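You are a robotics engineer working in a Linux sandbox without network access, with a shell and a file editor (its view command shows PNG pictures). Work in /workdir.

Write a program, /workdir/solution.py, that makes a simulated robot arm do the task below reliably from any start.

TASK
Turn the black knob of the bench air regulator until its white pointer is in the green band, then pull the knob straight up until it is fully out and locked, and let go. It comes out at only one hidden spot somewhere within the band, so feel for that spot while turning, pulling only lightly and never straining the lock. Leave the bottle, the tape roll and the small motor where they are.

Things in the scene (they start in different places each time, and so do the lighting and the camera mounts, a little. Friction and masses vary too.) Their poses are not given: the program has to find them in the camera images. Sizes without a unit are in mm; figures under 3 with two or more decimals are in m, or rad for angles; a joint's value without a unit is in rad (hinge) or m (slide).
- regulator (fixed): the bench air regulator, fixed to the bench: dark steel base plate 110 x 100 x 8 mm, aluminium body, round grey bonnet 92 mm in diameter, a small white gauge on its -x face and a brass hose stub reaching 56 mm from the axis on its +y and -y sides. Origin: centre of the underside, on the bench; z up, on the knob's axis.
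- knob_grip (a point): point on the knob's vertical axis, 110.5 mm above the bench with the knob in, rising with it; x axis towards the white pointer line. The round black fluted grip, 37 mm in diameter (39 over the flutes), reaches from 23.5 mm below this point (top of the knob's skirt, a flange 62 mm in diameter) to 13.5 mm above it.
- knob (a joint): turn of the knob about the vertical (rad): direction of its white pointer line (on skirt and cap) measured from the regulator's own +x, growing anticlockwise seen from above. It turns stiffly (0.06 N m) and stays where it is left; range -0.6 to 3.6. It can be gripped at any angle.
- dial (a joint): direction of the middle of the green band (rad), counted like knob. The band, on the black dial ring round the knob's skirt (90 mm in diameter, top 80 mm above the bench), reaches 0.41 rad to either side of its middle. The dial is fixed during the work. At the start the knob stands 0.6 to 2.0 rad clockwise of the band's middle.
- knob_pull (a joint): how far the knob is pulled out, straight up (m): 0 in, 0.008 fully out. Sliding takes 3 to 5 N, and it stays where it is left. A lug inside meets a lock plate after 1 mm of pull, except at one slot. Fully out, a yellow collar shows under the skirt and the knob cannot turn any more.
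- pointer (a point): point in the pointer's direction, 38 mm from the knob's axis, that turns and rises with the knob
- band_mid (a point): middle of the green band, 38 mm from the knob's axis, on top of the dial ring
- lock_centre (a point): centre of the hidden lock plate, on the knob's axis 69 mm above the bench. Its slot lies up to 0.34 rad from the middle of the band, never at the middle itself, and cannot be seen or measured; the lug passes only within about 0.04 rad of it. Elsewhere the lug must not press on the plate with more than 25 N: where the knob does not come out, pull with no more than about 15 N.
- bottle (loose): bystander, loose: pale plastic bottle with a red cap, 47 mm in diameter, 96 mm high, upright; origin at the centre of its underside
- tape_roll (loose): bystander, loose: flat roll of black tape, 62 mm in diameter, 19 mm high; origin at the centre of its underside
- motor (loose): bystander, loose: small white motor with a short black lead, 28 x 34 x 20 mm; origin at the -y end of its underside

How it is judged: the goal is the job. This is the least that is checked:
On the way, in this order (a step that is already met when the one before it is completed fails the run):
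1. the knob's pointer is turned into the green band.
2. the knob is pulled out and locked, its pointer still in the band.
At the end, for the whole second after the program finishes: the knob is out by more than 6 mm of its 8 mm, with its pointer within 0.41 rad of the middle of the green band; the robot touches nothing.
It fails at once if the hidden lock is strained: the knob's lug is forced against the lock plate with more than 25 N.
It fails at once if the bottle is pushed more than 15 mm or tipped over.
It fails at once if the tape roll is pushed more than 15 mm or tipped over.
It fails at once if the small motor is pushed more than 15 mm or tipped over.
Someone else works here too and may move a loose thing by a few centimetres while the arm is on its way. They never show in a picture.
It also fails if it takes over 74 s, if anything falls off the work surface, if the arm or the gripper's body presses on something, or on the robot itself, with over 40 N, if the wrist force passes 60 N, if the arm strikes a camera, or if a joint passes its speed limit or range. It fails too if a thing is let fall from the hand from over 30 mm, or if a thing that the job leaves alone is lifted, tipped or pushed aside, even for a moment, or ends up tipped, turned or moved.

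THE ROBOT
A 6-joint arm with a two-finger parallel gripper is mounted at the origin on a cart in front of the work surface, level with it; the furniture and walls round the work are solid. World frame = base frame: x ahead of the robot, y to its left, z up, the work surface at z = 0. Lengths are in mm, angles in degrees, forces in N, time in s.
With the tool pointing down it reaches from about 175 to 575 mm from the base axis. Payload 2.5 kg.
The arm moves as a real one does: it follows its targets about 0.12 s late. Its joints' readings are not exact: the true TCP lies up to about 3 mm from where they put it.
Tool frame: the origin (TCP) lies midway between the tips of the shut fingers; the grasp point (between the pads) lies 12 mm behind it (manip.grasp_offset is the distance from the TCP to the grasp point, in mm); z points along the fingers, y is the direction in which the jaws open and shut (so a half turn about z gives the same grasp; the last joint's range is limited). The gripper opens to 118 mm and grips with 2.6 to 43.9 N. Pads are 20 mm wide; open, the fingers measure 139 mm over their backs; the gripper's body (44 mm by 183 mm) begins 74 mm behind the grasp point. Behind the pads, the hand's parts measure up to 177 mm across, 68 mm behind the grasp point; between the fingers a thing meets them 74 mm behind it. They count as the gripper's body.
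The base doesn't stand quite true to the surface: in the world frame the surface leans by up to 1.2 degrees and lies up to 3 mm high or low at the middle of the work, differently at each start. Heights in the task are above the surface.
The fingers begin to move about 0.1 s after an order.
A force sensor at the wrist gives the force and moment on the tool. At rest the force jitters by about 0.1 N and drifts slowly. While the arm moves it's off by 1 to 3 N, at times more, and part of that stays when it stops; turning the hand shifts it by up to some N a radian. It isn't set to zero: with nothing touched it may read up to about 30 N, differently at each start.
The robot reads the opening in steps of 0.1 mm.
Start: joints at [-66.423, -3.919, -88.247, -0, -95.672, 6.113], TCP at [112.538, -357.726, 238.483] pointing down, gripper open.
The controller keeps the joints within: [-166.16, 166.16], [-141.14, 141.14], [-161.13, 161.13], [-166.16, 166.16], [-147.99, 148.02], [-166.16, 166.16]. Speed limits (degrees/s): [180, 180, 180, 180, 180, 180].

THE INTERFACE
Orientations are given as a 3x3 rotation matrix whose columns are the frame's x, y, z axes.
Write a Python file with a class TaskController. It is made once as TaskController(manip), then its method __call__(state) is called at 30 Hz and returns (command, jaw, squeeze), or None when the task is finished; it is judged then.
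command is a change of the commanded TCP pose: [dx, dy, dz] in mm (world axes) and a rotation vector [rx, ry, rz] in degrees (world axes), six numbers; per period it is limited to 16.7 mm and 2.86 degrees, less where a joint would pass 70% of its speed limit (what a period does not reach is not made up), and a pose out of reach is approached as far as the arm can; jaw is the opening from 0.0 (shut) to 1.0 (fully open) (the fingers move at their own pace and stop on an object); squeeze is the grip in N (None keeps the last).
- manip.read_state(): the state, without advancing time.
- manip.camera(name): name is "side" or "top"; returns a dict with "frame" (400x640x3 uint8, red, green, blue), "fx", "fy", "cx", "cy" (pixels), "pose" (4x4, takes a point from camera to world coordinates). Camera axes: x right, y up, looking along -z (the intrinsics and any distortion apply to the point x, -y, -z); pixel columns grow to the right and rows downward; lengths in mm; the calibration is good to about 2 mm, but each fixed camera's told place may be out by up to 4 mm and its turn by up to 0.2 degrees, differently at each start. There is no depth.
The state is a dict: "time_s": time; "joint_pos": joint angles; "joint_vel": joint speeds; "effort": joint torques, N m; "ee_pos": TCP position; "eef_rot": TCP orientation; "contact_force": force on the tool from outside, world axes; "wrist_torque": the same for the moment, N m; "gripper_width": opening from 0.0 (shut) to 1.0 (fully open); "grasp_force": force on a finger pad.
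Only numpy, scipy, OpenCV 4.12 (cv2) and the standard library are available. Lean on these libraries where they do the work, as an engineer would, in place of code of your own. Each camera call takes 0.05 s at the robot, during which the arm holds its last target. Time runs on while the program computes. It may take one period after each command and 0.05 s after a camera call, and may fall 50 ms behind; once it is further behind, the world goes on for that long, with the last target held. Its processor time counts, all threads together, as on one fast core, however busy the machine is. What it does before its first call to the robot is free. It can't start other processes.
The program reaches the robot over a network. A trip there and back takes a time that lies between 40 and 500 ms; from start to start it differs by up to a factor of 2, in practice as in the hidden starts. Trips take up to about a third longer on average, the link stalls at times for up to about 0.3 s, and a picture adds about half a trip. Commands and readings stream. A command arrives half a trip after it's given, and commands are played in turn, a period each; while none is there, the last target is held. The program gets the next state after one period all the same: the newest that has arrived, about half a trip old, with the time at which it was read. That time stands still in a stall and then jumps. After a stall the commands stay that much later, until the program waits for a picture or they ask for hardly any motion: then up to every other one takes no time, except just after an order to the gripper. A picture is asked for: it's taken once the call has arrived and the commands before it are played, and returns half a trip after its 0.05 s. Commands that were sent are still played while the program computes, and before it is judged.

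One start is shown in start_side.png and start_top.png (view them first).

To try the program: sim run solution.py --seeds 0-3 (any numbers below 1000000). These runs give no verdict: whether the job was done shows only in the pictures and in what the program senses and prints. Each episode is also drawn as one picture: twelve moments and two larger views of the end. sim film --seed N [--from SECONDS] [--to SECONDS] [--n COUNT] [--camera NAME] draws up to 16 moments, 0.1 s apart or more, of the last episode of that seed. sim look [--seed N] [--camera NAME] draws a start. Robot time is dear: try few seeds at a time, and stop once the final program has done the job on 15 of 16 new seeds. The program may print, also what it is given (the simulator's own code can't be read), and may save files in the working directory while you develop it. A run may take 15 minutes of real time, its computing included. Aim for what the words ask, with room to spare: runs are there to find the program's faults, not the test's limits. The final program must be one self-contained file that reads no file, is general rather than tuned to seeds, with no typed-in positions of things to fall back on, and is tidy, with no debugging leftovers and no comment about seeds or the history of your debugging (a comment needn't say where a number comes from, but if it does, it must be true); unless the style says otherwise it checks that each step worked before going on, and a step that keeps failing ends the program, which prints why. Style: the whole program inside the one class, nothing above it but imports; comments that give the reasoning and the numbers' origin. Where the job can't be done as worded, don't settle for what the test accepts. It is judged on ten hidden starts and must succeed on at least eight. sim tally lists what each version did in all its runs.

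View /workdir/start_side.png

View /workdir/start_top.png

```bash
cd /workdir; ls -la; sim --help; python3 -c "import sys; print(sys.version)"; nproc
```

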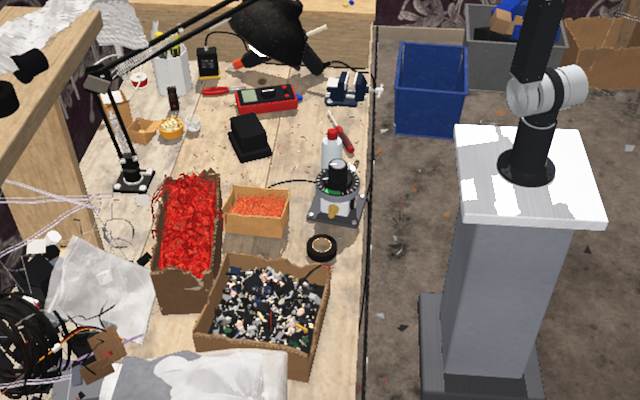

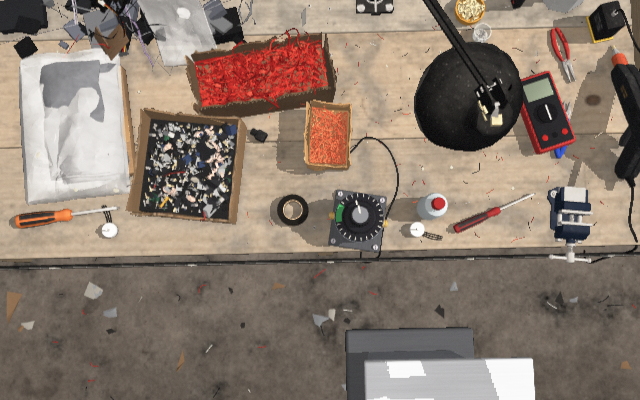

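```text
total 820
drwxr-xr-x  3 agent agent   4096 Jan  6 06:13 .
drwxr-xr-x 23 root  root    4096 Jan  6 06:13 ..
drwxr-xr-x  2 agent agent   4096 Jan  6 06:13 pics
-rw-r--r--  1 agent agent 408966 Jan  1  1970 start_side.png
-rw-r--r--  1 agent agent 413833 Jan  1  1970 start_top.png
usage: sim [-h] {run,look,film,tally} ...

positional arguments:
  {run,look,film,tally}

options:
  -h, --help            show this help message and exit
3.13.15 (main, Aug  5 2026, 12:25:43) [GCC 15.3.0]
4
```

```bash
cd /workdir; sim run --help; sim look --help; sim film --help; ls pics; python3 -c "
import cv2
a=cv2.imread('start_top.png')[170:270,300:420];b=cv2.imread('start_side.png')[140:240,280:400]
cv2.imwrite('z.png',cv2.resize(cv2.hconcat([a,b]),None,fx=6,fy=6,interpolation=cv2.INTER_CUBIC))"
```

View /workdir/z.png

```text
usage: sim run [-h] [--seeds SEEDS] [--film] program

positional arguments:
  program

options:
  -h, --help     show this help message and exit
  --seeds SEEDS
  --film
usage: sim look [-h] [--seed SEED] [--camera CAMERA]

options:
  -h, --help       show this help message and exit
  --seed SEED
  --camera CAMERA
usage: sim film [-h] [--seed SEED] [--from START] [--to STOP] [--n N]
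                [--camera CAMERA]

options:
  -h, --help       show this help message and exit
  --seed SEED
  --from START
  --to STOP
  --n N
  --camera CAMERA
```

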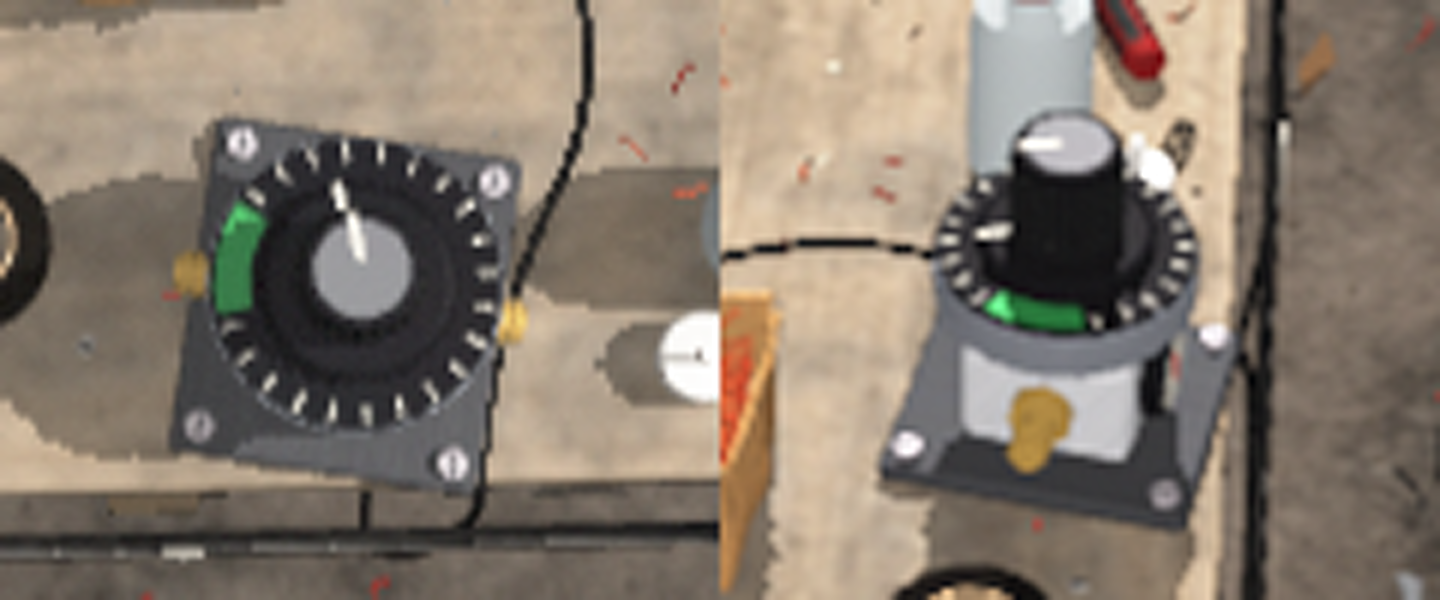

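```bash
cd /workdir; mkdir -p data; cat > dump.py <<'E'
import numpy as np, pickle, time
class TaskController:
    def __init__(s,m): s.m=m
    def __call__(s,st):
        d={'st':st}
        for c in('top','side'):
            d[c]=s.m.camera(c); print(s.m.read_state()['time_s'])
        np.set_printoptions(precision=3,suppress=True)
        print(st, s.m.grasp_offset,[a for a in dir(s.m) if a[0]!='_'])
        for c in('top','side'): print({k:v for k,v in d[c].items() if k!='frame'})
        pickle.dump(d,open('/workdir/data/d%d.pkl'%(time.time()*1000),'wb'))
        return None
E
sim run dump.py --seeds 0-5; ls data pics; sim look --seed 7 --camera top
```

```text
seed 0: ran (1.79 s)
  peaks (forces smoothed over 0.04 s; joint_speed as a share of its limit): {'wrist_N': 1.62, 'joint_speed': 0.02}
  printed:
    0.1833
    0.425
    {'time_s': 0.0, 'joint_pos': array([-66.269,  -3.589, -88.761,   0.28 , -95.768,   6.11 ]), 'joint_vel': array([ 0.078, -1.459,  1.883, -0.431, -0.044, -0.003]), 'effort': array([-0.014, -6.716,  8.303, -0.583, -0.014,  0.012]), 'ee_pos': array([ 113.752, -354.273,  232.642]), 'eef_rot': array([[ 0.303, -0.953, -0.002],
           [-0.953, -0.303,  0.017],
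           [-0.017, -0.003, -1.   ]]), 'contact_force': array([  4.287,   8.34 , -13.975]), 'wrist_torque': array([ 0.274, -0.013,  0.077]), 'grasp_force': 0.0, 'gripper_width': 1.0000846310088016} 11.5 ['Unreachable', 'camera', 'grasp_offset', 'read_state']
    {'fx': 733.6804298214136, 'fy': 733.6804298214136, 'cx': 317.5350148890863, 'cy': 201.19644315091224, 'pose': array([[   0.004,    0.993,   -0.117,  307.371],
           [  -1.   ,    0.003,   -0.009,  230.382],
           [  -0.009,    0.117,    0.993, 1399.494],
           [   0.   ,    0.   ,    0.   ,    1.   ]])}
    {'fx': 677.6280245007305, 'fy': 677.6280245007305, 'cx': 319.9557053725148, 'cy': 194.9943381163458, 'pose': array([[  -0.997,    0.041,   -0.061,  361.685],
           [  -0.072,   -0.67 ,    0.739, 1194.866],
           [  -0.011,    0.742,    0.671,  986.643],
           [   0.   ,    0.   ,    0.   ,    1.   ]])}
seed 1: ran (1.65 s)
  peaks (forces smoothed over 0.04 s; joint_speed as a share of its limit): {'wrist_N': 1.66, 'joint_speed': 0.02}
  printed:
    0.1333
    0.3083
    {'time_s': 0.0, 'joint_pos': array([-66.422,  -3.586, -88.763,   0.28 , -95.583,   6.118]), 'joint_vel': array([-0.04 , -1.339,  1.855, -0.352,  0.313,  0.161]), 'effort': array([ 1.646, -6.822,  8.325, -0.566,  0.016,  0.028]), 'ee_pos': array([ 113.194, -355.478,  232.6  ]), 'eef_rot': array([[ 0.3  , -0.954, -0.001],
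           [-0.954, -0.3  ,  0.014],
           [-0.014, -0.003, -1.   ]]), 'contact_force': array([ 1.27 , -7.879, -3.602]), 'wrist_torque': array([ 0.023, -0.003,  0.022]), 'grasp_force': 0.0, 'gripper_width': 1.0000846310088016} 11.5 ['Unreachable', 'camera', 'grasp_offset', 'read_state']
    {'fx': 733.6804298214136, 'fy': 733.6804298214136, 'cx': 317.5350148890863, 'cy': 201.19644315091224, 'pose': array([[  -0.019,    0.997,   -0.076,  332.235],
           [  -1.   ,   -0.019,    0.009,  236.043],
           [   0.008,    0.077,    0.997, 1395.791],
           [   0.   ,    0.   ,    0.   ,    1.   ]])}
    {'fx': 677.6280245007305, 'fy': 677.6280245007305, 'cx': 319.9557053725148, 'cy': 194.9943381163458, 'pose': array([[  -0.998,    0.045,   -0.034,  395.374],
           [  -0.056,   -0.671,    0.739, 1212.08 ],
           [   0.01 ,    0.74 ,    0.673,  995.928],
           [   0.   ,    0.   ,    0.   ,    1.   ]])}
seed 2: ran (1.85 s)
  peaks (forces smoothed over 0.04 s; joint_speed as a share of its limit): {'wrist_N': 0.02, 'joint_speed': 0.0}
  printed:
    0.2
    0.475
    {'time_s': 0.0, 'joint_pos': array([-66.267,  -3.616, -88.26 ,   0.275, -95.71 ,   6.1  ]), 'joint_vel': array([-0.033, -0.078,  0.174,  0.089,  0.099, -0.151]), 'effort': array([-0.051, -6.715, 11.714, -0.585,  0.009, -0.021]), 'ee_pos': array([ 114.821, -356.74 ,  236.236]), 'eef_rot': array([[ 0.303, -0.953,  0.002],
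           [-0.953, -0.303,  0.008],
           [-0.007, -0.004, -1.   ]]), 'contact_force': array([ -0.32 ,  -3.061, -11.974]), 'wrist_torque': array([ 0.062, -0.182,  0.046]), 'grasp_force': 0.0, 'gripper_width': 1.0000846310088016} 11.5 ['Unreachable', 'camera', 'grasp_offset', 'read_state']
    {'fx': 733.6804298214136, 'fy': 733.6804298214136, 'cx': 317.5350148890863, 'cy': 201.19644315091224, 'pose': array([[  -0.029,    0.993,   -0.117,  288.658],
           [  -0.999,   -0.031,   -0.016,  208.245],
           [  -0.02 ,    0.116,    0.993, 1419.1  ],
           [   0.   ,    0.   ,    0.   ,    1.   ]])}
    {'fx': 677.6280245007305, 'fy': 677.6280245007305, 'cx': 319.9557053725148, 'cy': 194.9943381163458, 'pose': array([[  -0.997,    0.031,   -0.065,  379.889],
           [  -0.068,   -0.687,    0.724, 1190.868],
           [  -0.022,    0.726,    0.687, 1003.415],
           [   0.   ,    0.   ,    0.   ,    1.   ]])}
seed 3: ran (1.65 s)
  peaks (forces smoothed over 0.04 s; joint_speed as a share of its limit): {'wrist_N': 1.68, 'joint_speed': 0.02}
  printed:
    0.1333
    0.3083
    {'time_s': 0.0, 'joint_pos': array([-66.264,  -3.584, -88.763,   0.283, -95.463,   6.089]), 'joint_vel': array([-0.033, -1.274,  2.03 , -0.222,  0.015, -0.1  ]), 'effort': array([-0.156, -7.01 ,  8.287, -0.569, -0.147, -0.004]), 'ee_pos': array([ 114.455, -355.753,  232.578]), 'eef_rot': array([[ 0.304, -0.953, -0.   ],
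           [-0.953, -0.304,  0.012],
           [-0.012, -0.004, -1.   ]]), 'contact_force': array([ 3.915, -0.055,  0.288]), 'wrist_torque': array([-0.007, -0.05 ,  0.035]), 'grasp_force': 0.0, 'gripper_width': 1.0000846310088016} 11.5 ['Unreachable', 'camera', 'grasp_offset', 'read_state']
    {'fx': 733.6804298214136, 'fy': 733.6804298214136, 'cx': 317.5350148890863, 'cy': 201.19644315091224, 'pose': array([[  -0.012,    0.993,   -0.12 ,  281.083],
           [  -1.   ,   -0.014,   -0.009,  219.26 ],
           [  -0.011,    0.12 ,    0.993, 1410.225],
           [   0.   ,    0.   ,    0.   ,    1.   ]])}
    {'fx': 677.6280245007305, 'fy': 677.6280245007305, 'cx': 319.9557053725148, 'cy': 194.9943381163458, 'pose': array([[  -0.993,    0.079,   -0.084,  341.396],
           [  -0.116,   -0.679,    0.725, 1195.668],
           [   0.   ,    0.729,    0.684,  988.383],
           [   0.   ,    0.   ,    0.   ,    1.   ]])}
seed 4: ran (1.69 s)
  peaks (forces smoothed over 0.04 s; joint_speed as a share of its limit): {'wrist_N': 1.66, 'joint_speed': 0.02}
  printed:
    0.1417
    0.3417
    {'time_s': 0.0, 'joint_pos': array([-66.423,  -3.585, -88.764,   0.281, -95.464,   6.117]), 'joint_vel': array([-0.034, -1.327,  1.895, -0.422, -0.021,  0.05 ]), 'effort': array([ 1.611, -6.936,  8.302, -0.565, -0.044, -0.016]), 'ee_pos': array([ 113.452, -356.063,  232.582]), 'eef_rot': array([[ 0.3  , -0.954, -0.   ],
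           [-0.954, -0.3  ,  0.012],
           [-0.012, -0.004, -1.   ]]), 'contact_force': array([-9.697, -0.775, -2.954]), 'wrist_torque': array([-0.044,  0.266,  0.084]), 'grasp_force': 0.0, 'gripper_width': 1.0000846310088016} 11.5 ['Unreachable', 'camera', 'grasp_offset', 'read_state']
    {'fx': 733.6804298214136, 'fy': 733.6804298214136, 'cx': 317.5350148890863, 'cy': 201.19644315091224, 'pose': array([[  -0.031,    0.994,   -0.108,  327.284],
           [  -0.999,   -0.03 ,    0.013,  237.928],
           [   0.009,    0.108,    0.994, 1395.744],
           [   0.   ,    0.   ,    0.   ,    1.   ]])}
    {'fx': 677.6280245007305, 'fy': 677.6280245007305, 'cx': 319.9557053725148, 'cy': 194.9943381163458, 'pose': array([[  -0.993,    0.098,   -0.062,  379.703],
           [  -0.112,   -0.655,    0.747, 1216.466],
           [   0.033,    0.749,    0.662,  996.997],
           [   0.   ,    0.   ,    0.   ,    1.   ]])}
seed 5: ran (1.83 s)
  peaks (forces smoothed over 0.04 s; joint_speed as a share of its limit): {'wrist_N': 1.62, 'joint_speed': 0.02}
  printed:
    0.1917
    0.4583
    {'time_s': 0.0, 'joint_pos': array([-66.269,  -3.59 , -88.762,   0.279, -95.831,   6.109]), 'joint_vel': array([ 0.15 , -1.225,  1.986, -0.425,  0.112,  0.01 ]), 'effort': array([-0.039, -6.786,  8.281, -0.555, -0.038,  0.014]), 'ee_pos': array([ 113.603, -353.963,  232.652]), 'eef_rot': array([[ 0.303, -0.953, -0.003],
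           [-0.953, -0.303,  0.018],
           [-0.018, -0.003, -1.   ]]), 'contact_force': array([ 1.95 , -9.824, -1.906]), 'wrist_torque': array([-0.668, -0.074, -0.308]), 'grasp_force': 0.0, 'gripper_width': 1.0000846310088016} 11.5 ['Unreachable', 'camera', 'grasp_offset', 'read_state']
    {'fx': 733.6804298214136, 'fy': 733.6804298214136, 'cx': 317.5350148890863, 'cy': 201.19644315091224, 'pose': array([[  -0.018,    0.992,   -0.124,  285.238],
           [  -1.   ,   -0.02 ,   -0.013,  209.151],
           [  -0.016,    0.124,    0.992, 1419.742],
           [   0.   ,    0.   ,    0.   ,    1.   ]])}
    {'fx': 677.6280245007305, 'fy': 677.6280245007305, 'cx': 319.9557053725148, 'cy': 194.9943381163458, 'pose': array([[  -0.999,    0.018,   -0.041,  391.294],
           [  -0.042,   -0.694,    0.719, 1184.   ],
           [  -0.016,    0.72 ,    0.694,  996.57 ],
           [   0.   ,    0.   ,    0.   ,    1.   ]])}
6 run
data:
d1799216092666.pkl
d1799216092678.pkl
d1799216092944.pkl
d1799216092964.pkl
d1799216104021.pkl
d1799216106048.pkl

pics:
picture: /workdir/pics/look_1.png
```

```bash
cd /workdir; ls run pics; python3 -c "
import cv2,pickle,glob,numpy as np
r=[]
for f in sorted(glob.glob('data/*.pkl')):
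    d=pickle.load(open(f,'rb')); print(d['top']['pose'][:3,3]); r.append(cv2.hconcat([d[c]['frame'][...,::-1].copy() for c in('top','side')]))
cv2.imwrite('a.png',cv2.vconcat(r[:3]));cv2.imwrite('b.png',cv2.vconcat(r[3:]))"
```

View /workdir/a.png

View /workdir/b.png

View /workdir/pics/look_1.png

```text
pics:
look_1.png
[ 332.23501961  236.04253829 1395.79065929]
[ 281.08316258  219.25969138 1410.2253027 ]
[ 307.37113179  230.38212832 1399.4943731 ]
[ 288.65835415  208.2454006  1419.09966763]
[ 327.28406387  237.92756667 1395.74380902]
[ 285.23780499  209.15147704 1419.74181843]
ls: cannot access 'run': No such file or directory
```

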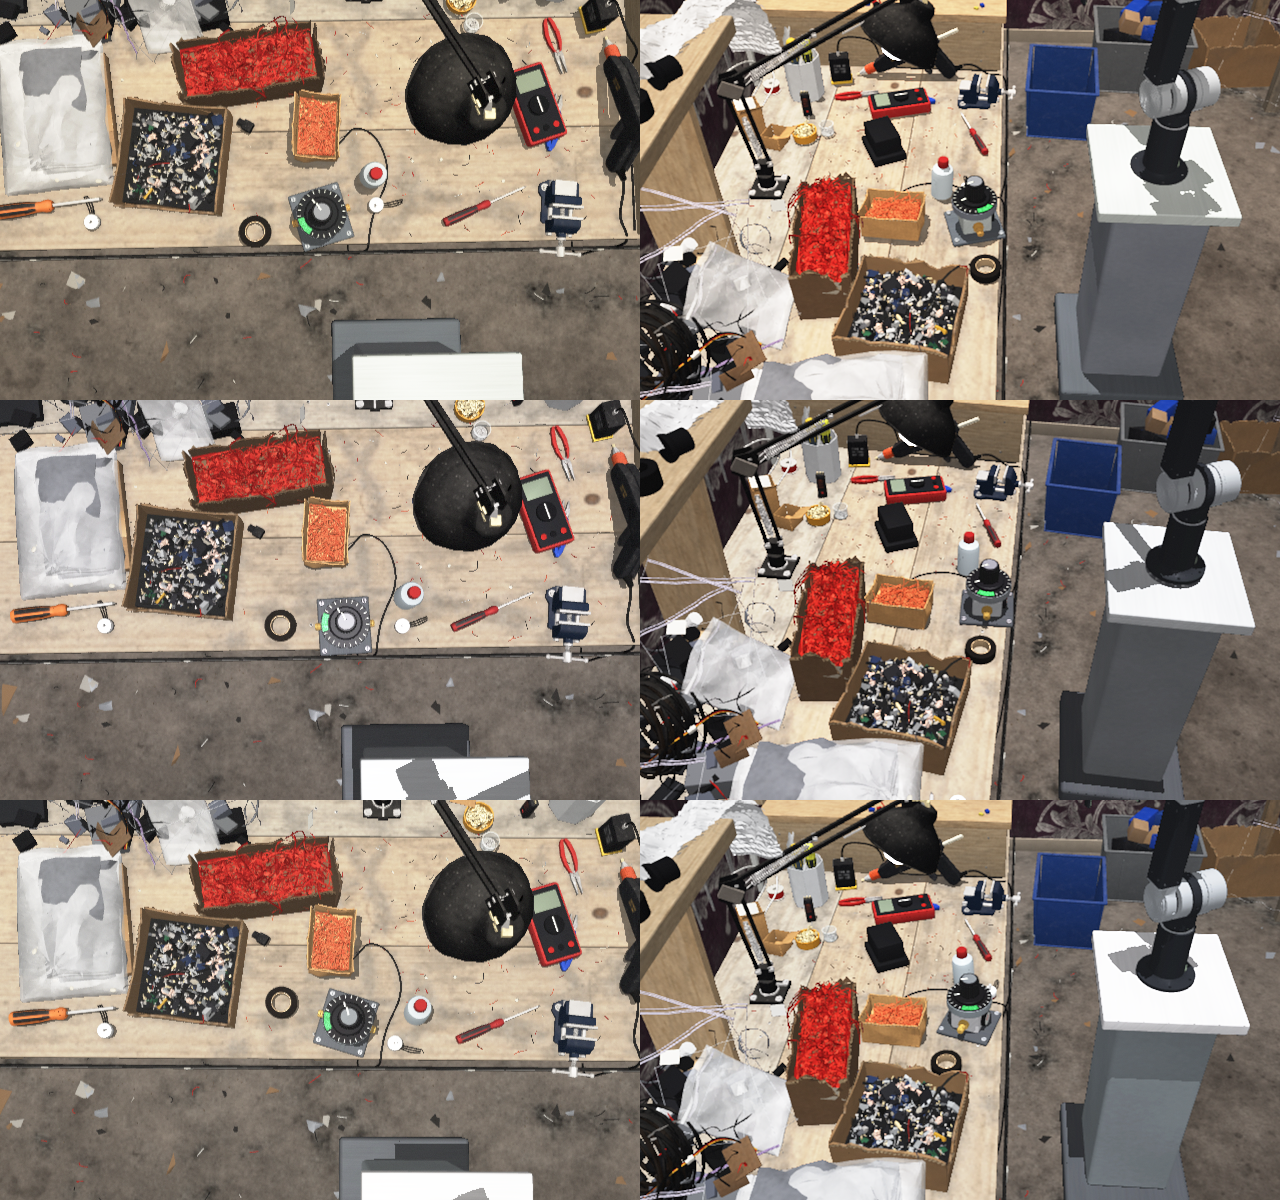

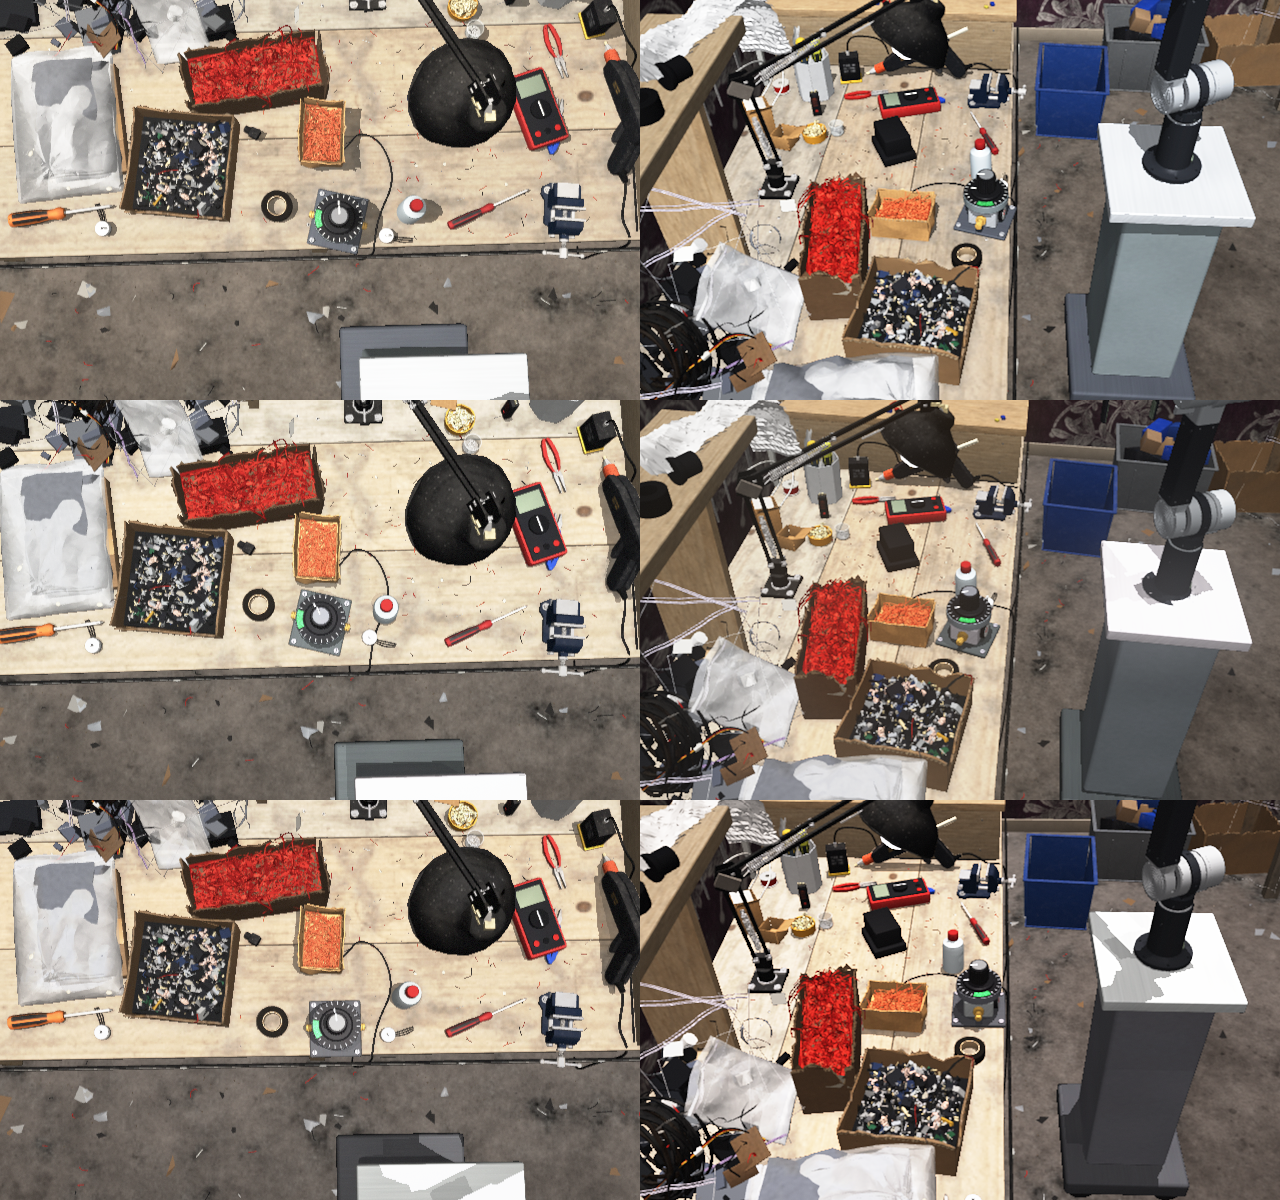

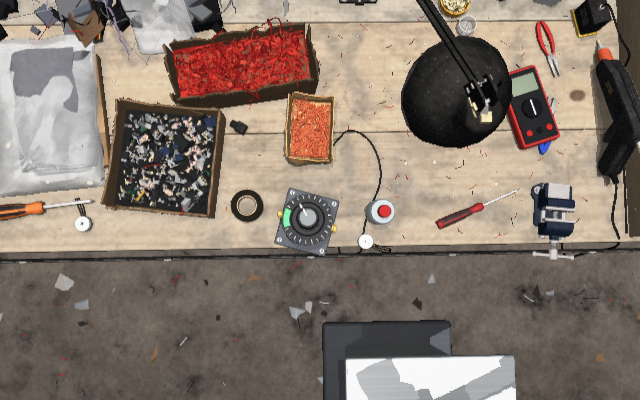

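```bash
cd /workdir; cat > r.py <<'E'
import cv2,pickle,glob,numpy as np
def proj(c,P):
    q=(P-c['pose'][:3,3])@c['pose'][:3,:3]
    return np.stack([c['cx']+c['fx']*q[...,0]/-q[...,2],c['cy']-c['fy']*q[...,1]/-q[...,2]],-1)
def ray(c,u,v): return c['pose'][:3,3],c['pose'][:3,:3]@np.array([(u-c['cx'])/c['fx'],-(v-c['cy'])/c['fy'],-1])
def onz(c,u,v,z):
    o,d=ray(c,u,v); return o+d*(z-o[2])/d[2]
def tri(a,b):
    t=np.linalg.lstsq(np.c_[a[1],-b[1]],b[0]-a[0],rcond=None)[0]; return a[0]+a[1]*t[0],b[0]+b[1]*t[1]
D=[pickle.load(open(f,'rb')) for f in sorted(glob.glob('data/d*.pkl'))]
if __name__=='__main__':
  d=D[0]
  print('lamp',tri(ray(d['top'],462,88),ray(d['side'],262,25)))
  print('vice',tri(ray(d['top'],562,205),ray(d['side'],340,90)))
  cs=[(321,214),(345,222),(349,217),(338,217),(322,219),(337,222)]
  rows=[]
  for d,c in zip(D,cs):
    p=onz(d['top'],*c,100);print(p)
    g=np.arange(-60,60,.5);X,Y=np.meshgrid(g,g)
    r=[]
    for cam,z in(('top',80),('top',124),('side',80),('side',124)):
        uv=proj(d[cam],np.stack([p[0]-Y,p[1]-X,z+0*X],-1)).astype('f4')
        r.append(cv2.remap(d[cam]['frame'],uv[...,0],uv[...,1],cv2.INTER_CUBIC)[...,::-1])
    rows.append(np.vstack(r))
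  cv2.imwrite('a.png',np.hstack(rows))
E
python3 r.py
```

View /workdir/a.png

```text
lamp (array([573.16825299,  13.90398119, 349.06903492]), array([569.21358393,  13.81174479, 348.17832823]))
vice (array([ 420.24222065, -228.24477263,   45.46386042]), array([ 415.32698079, -228.05924628,   45.07972079]))
[408.70928213 218.59603146 100.        ]
[401.54859129 182.88766645 100.        ]
[432.64306621 186.65562174 100.        ]
[413.71495181 193.49147927 100.        ]
[435.85354942 214.7116123  100.        ]
[412.24063389 192.15165969 100.        ]
```

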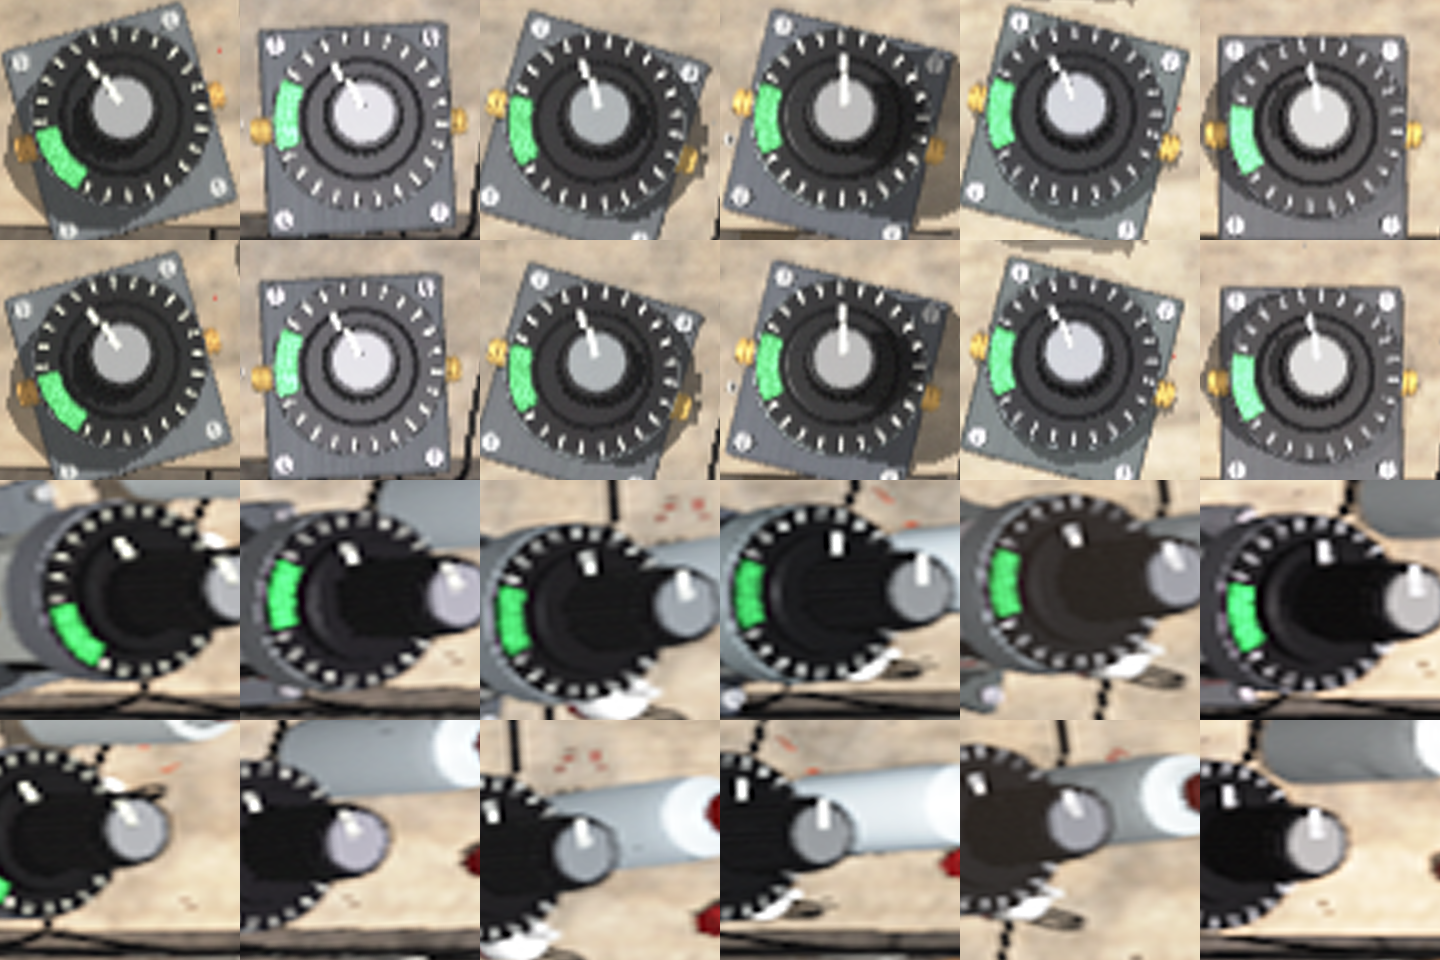

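```bash
cd /workdir; cat > vis.py <<'E'
import cv2
import numpy as np
from scipy.optimize import least_squares
class V:
    DIAL_Z, SKIRT_Z, CAP_Z = 80.0, 87.0, 124.0
    BAND_R, BAND_HALF = 38.0, 0.41
    CAP_R = 15.0
    MM_PER_PX = 0.5

    @staticmethod
    def wrap(angle):
        return (angle + np.pi) % (2 * np.pi) - np.pi

    @staticmethod
    def sample(cam, x, y, z):
        """Colours of the picture at the world points (x, y, z)."""
        pose = np.asarray(cam["pose"])
        p = (np.stack(np.broadcast_arrays(x, y, z), -1) - pose[:3, 3]) @ pose[:3, :3]
        u = cam["cx"] - cam["fx"] * p[..., 0] / p[..., 2]
        v = cam["cy"] + cam["fy"] * p[..., 1] / p[..., 2]
        return cv2.remap(cam["frame"], u.astype(np.float32), v.astype(np.float32), cv2.INTER_LINEAR).astype(np.float32)

    @staticmethod
    def slide(cam, point, z):
        """Where the line of sight through a world point is at height z."""
        eye = np.asarray(cam["pose"])[:3, 3]
        return eye + (point - eye) * (z - eye[2]) / (point[2] - eye[2])

    def plan_view(self, cam, centre, half):
        ticks = np.arange(-half, half + 0.1, self.MM_PER_PX)
        x, y = np.meshgrid(centre[0] + ticks, centre[1] + ticks)
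        return self.sample(cam, x, y, centre[2]), np.dstack([x, y])

    @staticmethod
    def greenness(rgb):
        return rgb[..., 1] - (rgb[..., 0] + np.maximum(rgb[..., 0], rgb[..., 2])) / 2

    def green_patches(self, cam):
        hsv = cv2.cvtColor(cam["frame"], cv2.COLOR_RGB2HSV)
        mask = cv2.inRange(hsv, (52, 55, 60), (85, 255, 255))
        _, _, stats, middles = cv2.connectedComponentsWithStats(mask)
        pose = np.asarray(cam["pose"])
        for i in np.argsort(-stats[1:, cv2.CC_STAT_AREA])[:3] + 1:
            if stats[i, cv2.CC_STAT_AREA] >= 25:
                u, v = middles[i]
                ray = [(u - cam["cx"]) / cam["fx"], (cam["cy"] - v) / cam["fy"], -1, 1]
                yield self.slide(cam, (pose @ ray)[:3], self.DIAL_Z)

    def read_dial(self, cam, patch):
        # cap
        view, xy = self.plan_view(cam, np.array([*patch[:2], self.CAP_Z]), 75)
        n = int(19 / self.MM_PER_PX)
        r = np.hypot(*np.mgrid[-n:n + 1, -n:n + 1]) * self.MM_PER_PX
        disc = np.clip((self.CAP_R - r) / 2 + 0.5, 0, 1).astype(np.float32)
        score = cv2.matchTemplate(view.min(2), disc, cv2.TM_CCOEFF_NORMED, mask=(r <= 18.5).astype(np.uint8))
        xy = xy[n:-n, n:-n]
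        near = np.abs(np.linalg.norm(xy - patch[:2], axis=2) - self.BAND_R) < 10
        score = np.where(near & np.isfinite(score), score, 0)
        best = np.unravel_index(score.argmax(), score.shape)
        cap = xy[best]
        if score[best] < 0.6: return None
        # ticks
        view, xy = self.plan_view(cam, np.array([*cap, self.DIAL_Z]), 55)
        grey = cv2.GaussianBlur(view.min(2), (0, 0), 1.5)
        peaks = cv2.morphologyEx(grey, cv2.MORPH_TOPHAT, cv2.getStructuringElement(cv2.MORPH_ELLIPSE, (17, 17)))
        radius = np.linalg.norm(xy - cap, axis=2)
        tips = (peaks == cv2.dilate(peaks, np.ones((11, 11)))) & (peaks > 20) & (np.abs(radius - 40) < 7)
        green = self.greenness(view)
        pts = xy[tips & (green < 15)]
        fit = least_squares(lambda c: np.linalg.norm(pts - c[:2], axis=1) - c[2], [*cap, 40], loss="cauchy", f_scale=0.7)
        centre = fit.x[:2]
        # band
        w = (green > 0.5 * np.percentile(green[np.linalg.norm(xy - patch[:2], axis=2) < 5], 50)) & (np.abs(radius - self.BAND_R) < 10)
        d = xy[w] - centre
        a = np.arctan2(d[:, 1], d[:, 0]); band = np.angle(np.exp(1j * a).sum())
        half = np.sqrt(3) * self.wrap(a - band).std()
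        # pointer
        ang = np.arange(720) * np.pi / 360
        out=[]
        for c, z, rs in ((centre, self.SKIRT_Z, np.arange(23, 29.1)), (cap, self.CAP_Z, np.arange(8, 16.1))):
            prof = self.sample(cam, c[0] + np.outer(rs, np.cos(ang)), c[1] + np.outer(rs, np.sin(ang)), z).min(2).mean(0)
            k = np.abs(self.wrap(ang - band + 1.3)) < 0.85
            pk = np.where(k, prof, 0).argmax()
            wgt = np.clip(prof - (prof[pk] + np.median(prof[k])) / 2, 0, None) * (np.abs(self.wrap(ang - ang[pk])) < 0.25)
            out += [np.angle((wgt * np.exp(1j * ang)).sum()), prof[pk] - np.median(prof[k])]
        return dict(score=score[best], cap=cap, centre=fit.x - [*cap,0], n=(len(pts), (abs(fit.fun) < 1.2).sum()), band=band, half=half, ptr=np.array(out), turn=band-out[0])
if __name__=='__main__':
    from r import D; import time
    np.set_printoptions(precision=3,suppress=True,legacy='1.25')
    v=V()
    for d in D:
        for c in('top','side'):
            for p in v.green_patches(d[c]):
                t=time.time();o=v.read_dial(d[c],p);print(c,o and {k:np.round(x,3) for k,x in o.items()},round(time.time()-t,2))
        print()
E
python3 vis.py
```

```text
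top {'score': 0.934, 'cap': array([412.613, 218.229]), 'centre': array([-1.107,  0.129, 39.907]), 'n': array([21, 21]), 'band': 2.182, 'half': 0.424, 'ptr': array([  0.561, 182.   ,   0.557,  91.111]), 'turn': 1.621} 0.07
top None 0.03
side {'score': 0.847, 'cap': array([414.881, 210.909]), 'centre': array([-1.287,  0.344, 40.091]), 'n': array([24, 14]), 'band': 2.207, 'half': 0.441, 'ptr': array([  0.561, 201.143,   0.546,  77.889]), 'turn': 1.647} 0.05
side None 0.03
side None 0.02

top {'score': 0.952, 'cap': array([401.3  , 182.536]), 'centre': array([ 0.791, -0.384, 40.318]), 'n': array([21, 19]), 'band': 1.508, 'half': 0.427, 'ptr': array([  0.496, 157.857,   0.45 ,  52.667]), 'turn': 1.012} 0.04
top None 0.03
side {'score': 0.796, 'cap': array([401.834, 185.222]), 'centre': array([-0.148,  0.165, 40.037]), 'n': array([19, 15]), 'band': 1.499, 'half': 0.441, 'ptr': array([  0.437, 186.714,   0.405,  50.333]), 'turn': 1.062} 0.05
side None 0.03
side None 0.03

top {'score': 0.919, 'cap': array([432.02 , 188.441]), 'centre': array([-0.219,  0.722, 40.06 ]), 'n': array([22, 21]), 'band': 1.675, 'half': 0.425, 'ptr': array([  0.222, 183.571,   0.234,  95.556]), 'turn': 1.452} 0.04
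top None 0.03
top None 0.03
side {'score': 0.697, 'cap': array([427.208, 195.506]), 'centre': array([-0.015, -0.266, 39.607]), 'n': array([22, 15]), 'band': 1.687, 'half': 0.437, 'ptr': array([  0.211, 173.143,   0.041,  96.611]), 'turn': 1.476} 0.05
side None 0.03
side None 0.03

top {'score': 0.928, 'cap': array([414.903, 192.073]), 'centre': array([ 0.097,  0.263, 40.253]), 'n': array([24, 16]), 'band': 1.576, 'half': 0.421, 'ptr': array([ -0.012, 186.286,   0.003,  92.222]), 'turn': 1.588} 0.04
side None 0.03
side None 0.03
side None 0.03

top {'score': 0.957, 'cap': array([440.238, 217.513]), 'centre': array([-1.507,  0.17 , 40.097]), 'n': array([24, 16]), 'band': 1.555, 'half': 0.43, 'ptr': array([  0.394, 170.143,   0.427,  61.889]), 'turn': 1.161} 0.05
top None 0.03
side {'score': 0.804, 'cap': array([445.943, 216.15 ]), 'centre': array([-1.155,  0.428, 39.899]), 'n': array([18, 16]), 'band': 1.584, 'half': 0.428, 'ptr': array([  0.387, 166.   ,   0.351,  78.833]), 'turn': 1.197} 0.05
side None 0.03
side None 0.03

top {'score': 0.954, 'cap': array([409.837, 193.189]), 'centre': array([-0.378,  0.158, 40.348]), 'n': array([22, 18]), 'band': 1.752, 'half': 0.433, 'ptr': array([  0.136, 165.286,   0.126,  58.444]), 'turn': 1.616} 0.05
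top None 0.03
side {'score': 0.743, 'cap': array([411.214, 194.803]), 'centre': array([-0.393,  0.357, 39.4  ]), 'n': array([22, 13]), 'band': 1.756, 'half': 0.442, 'ptr': array([  0.109, 205.714,  -0.003, 101.333]), 'turn': 1.647} 0.05
side None 0.03
side None 0.03
```

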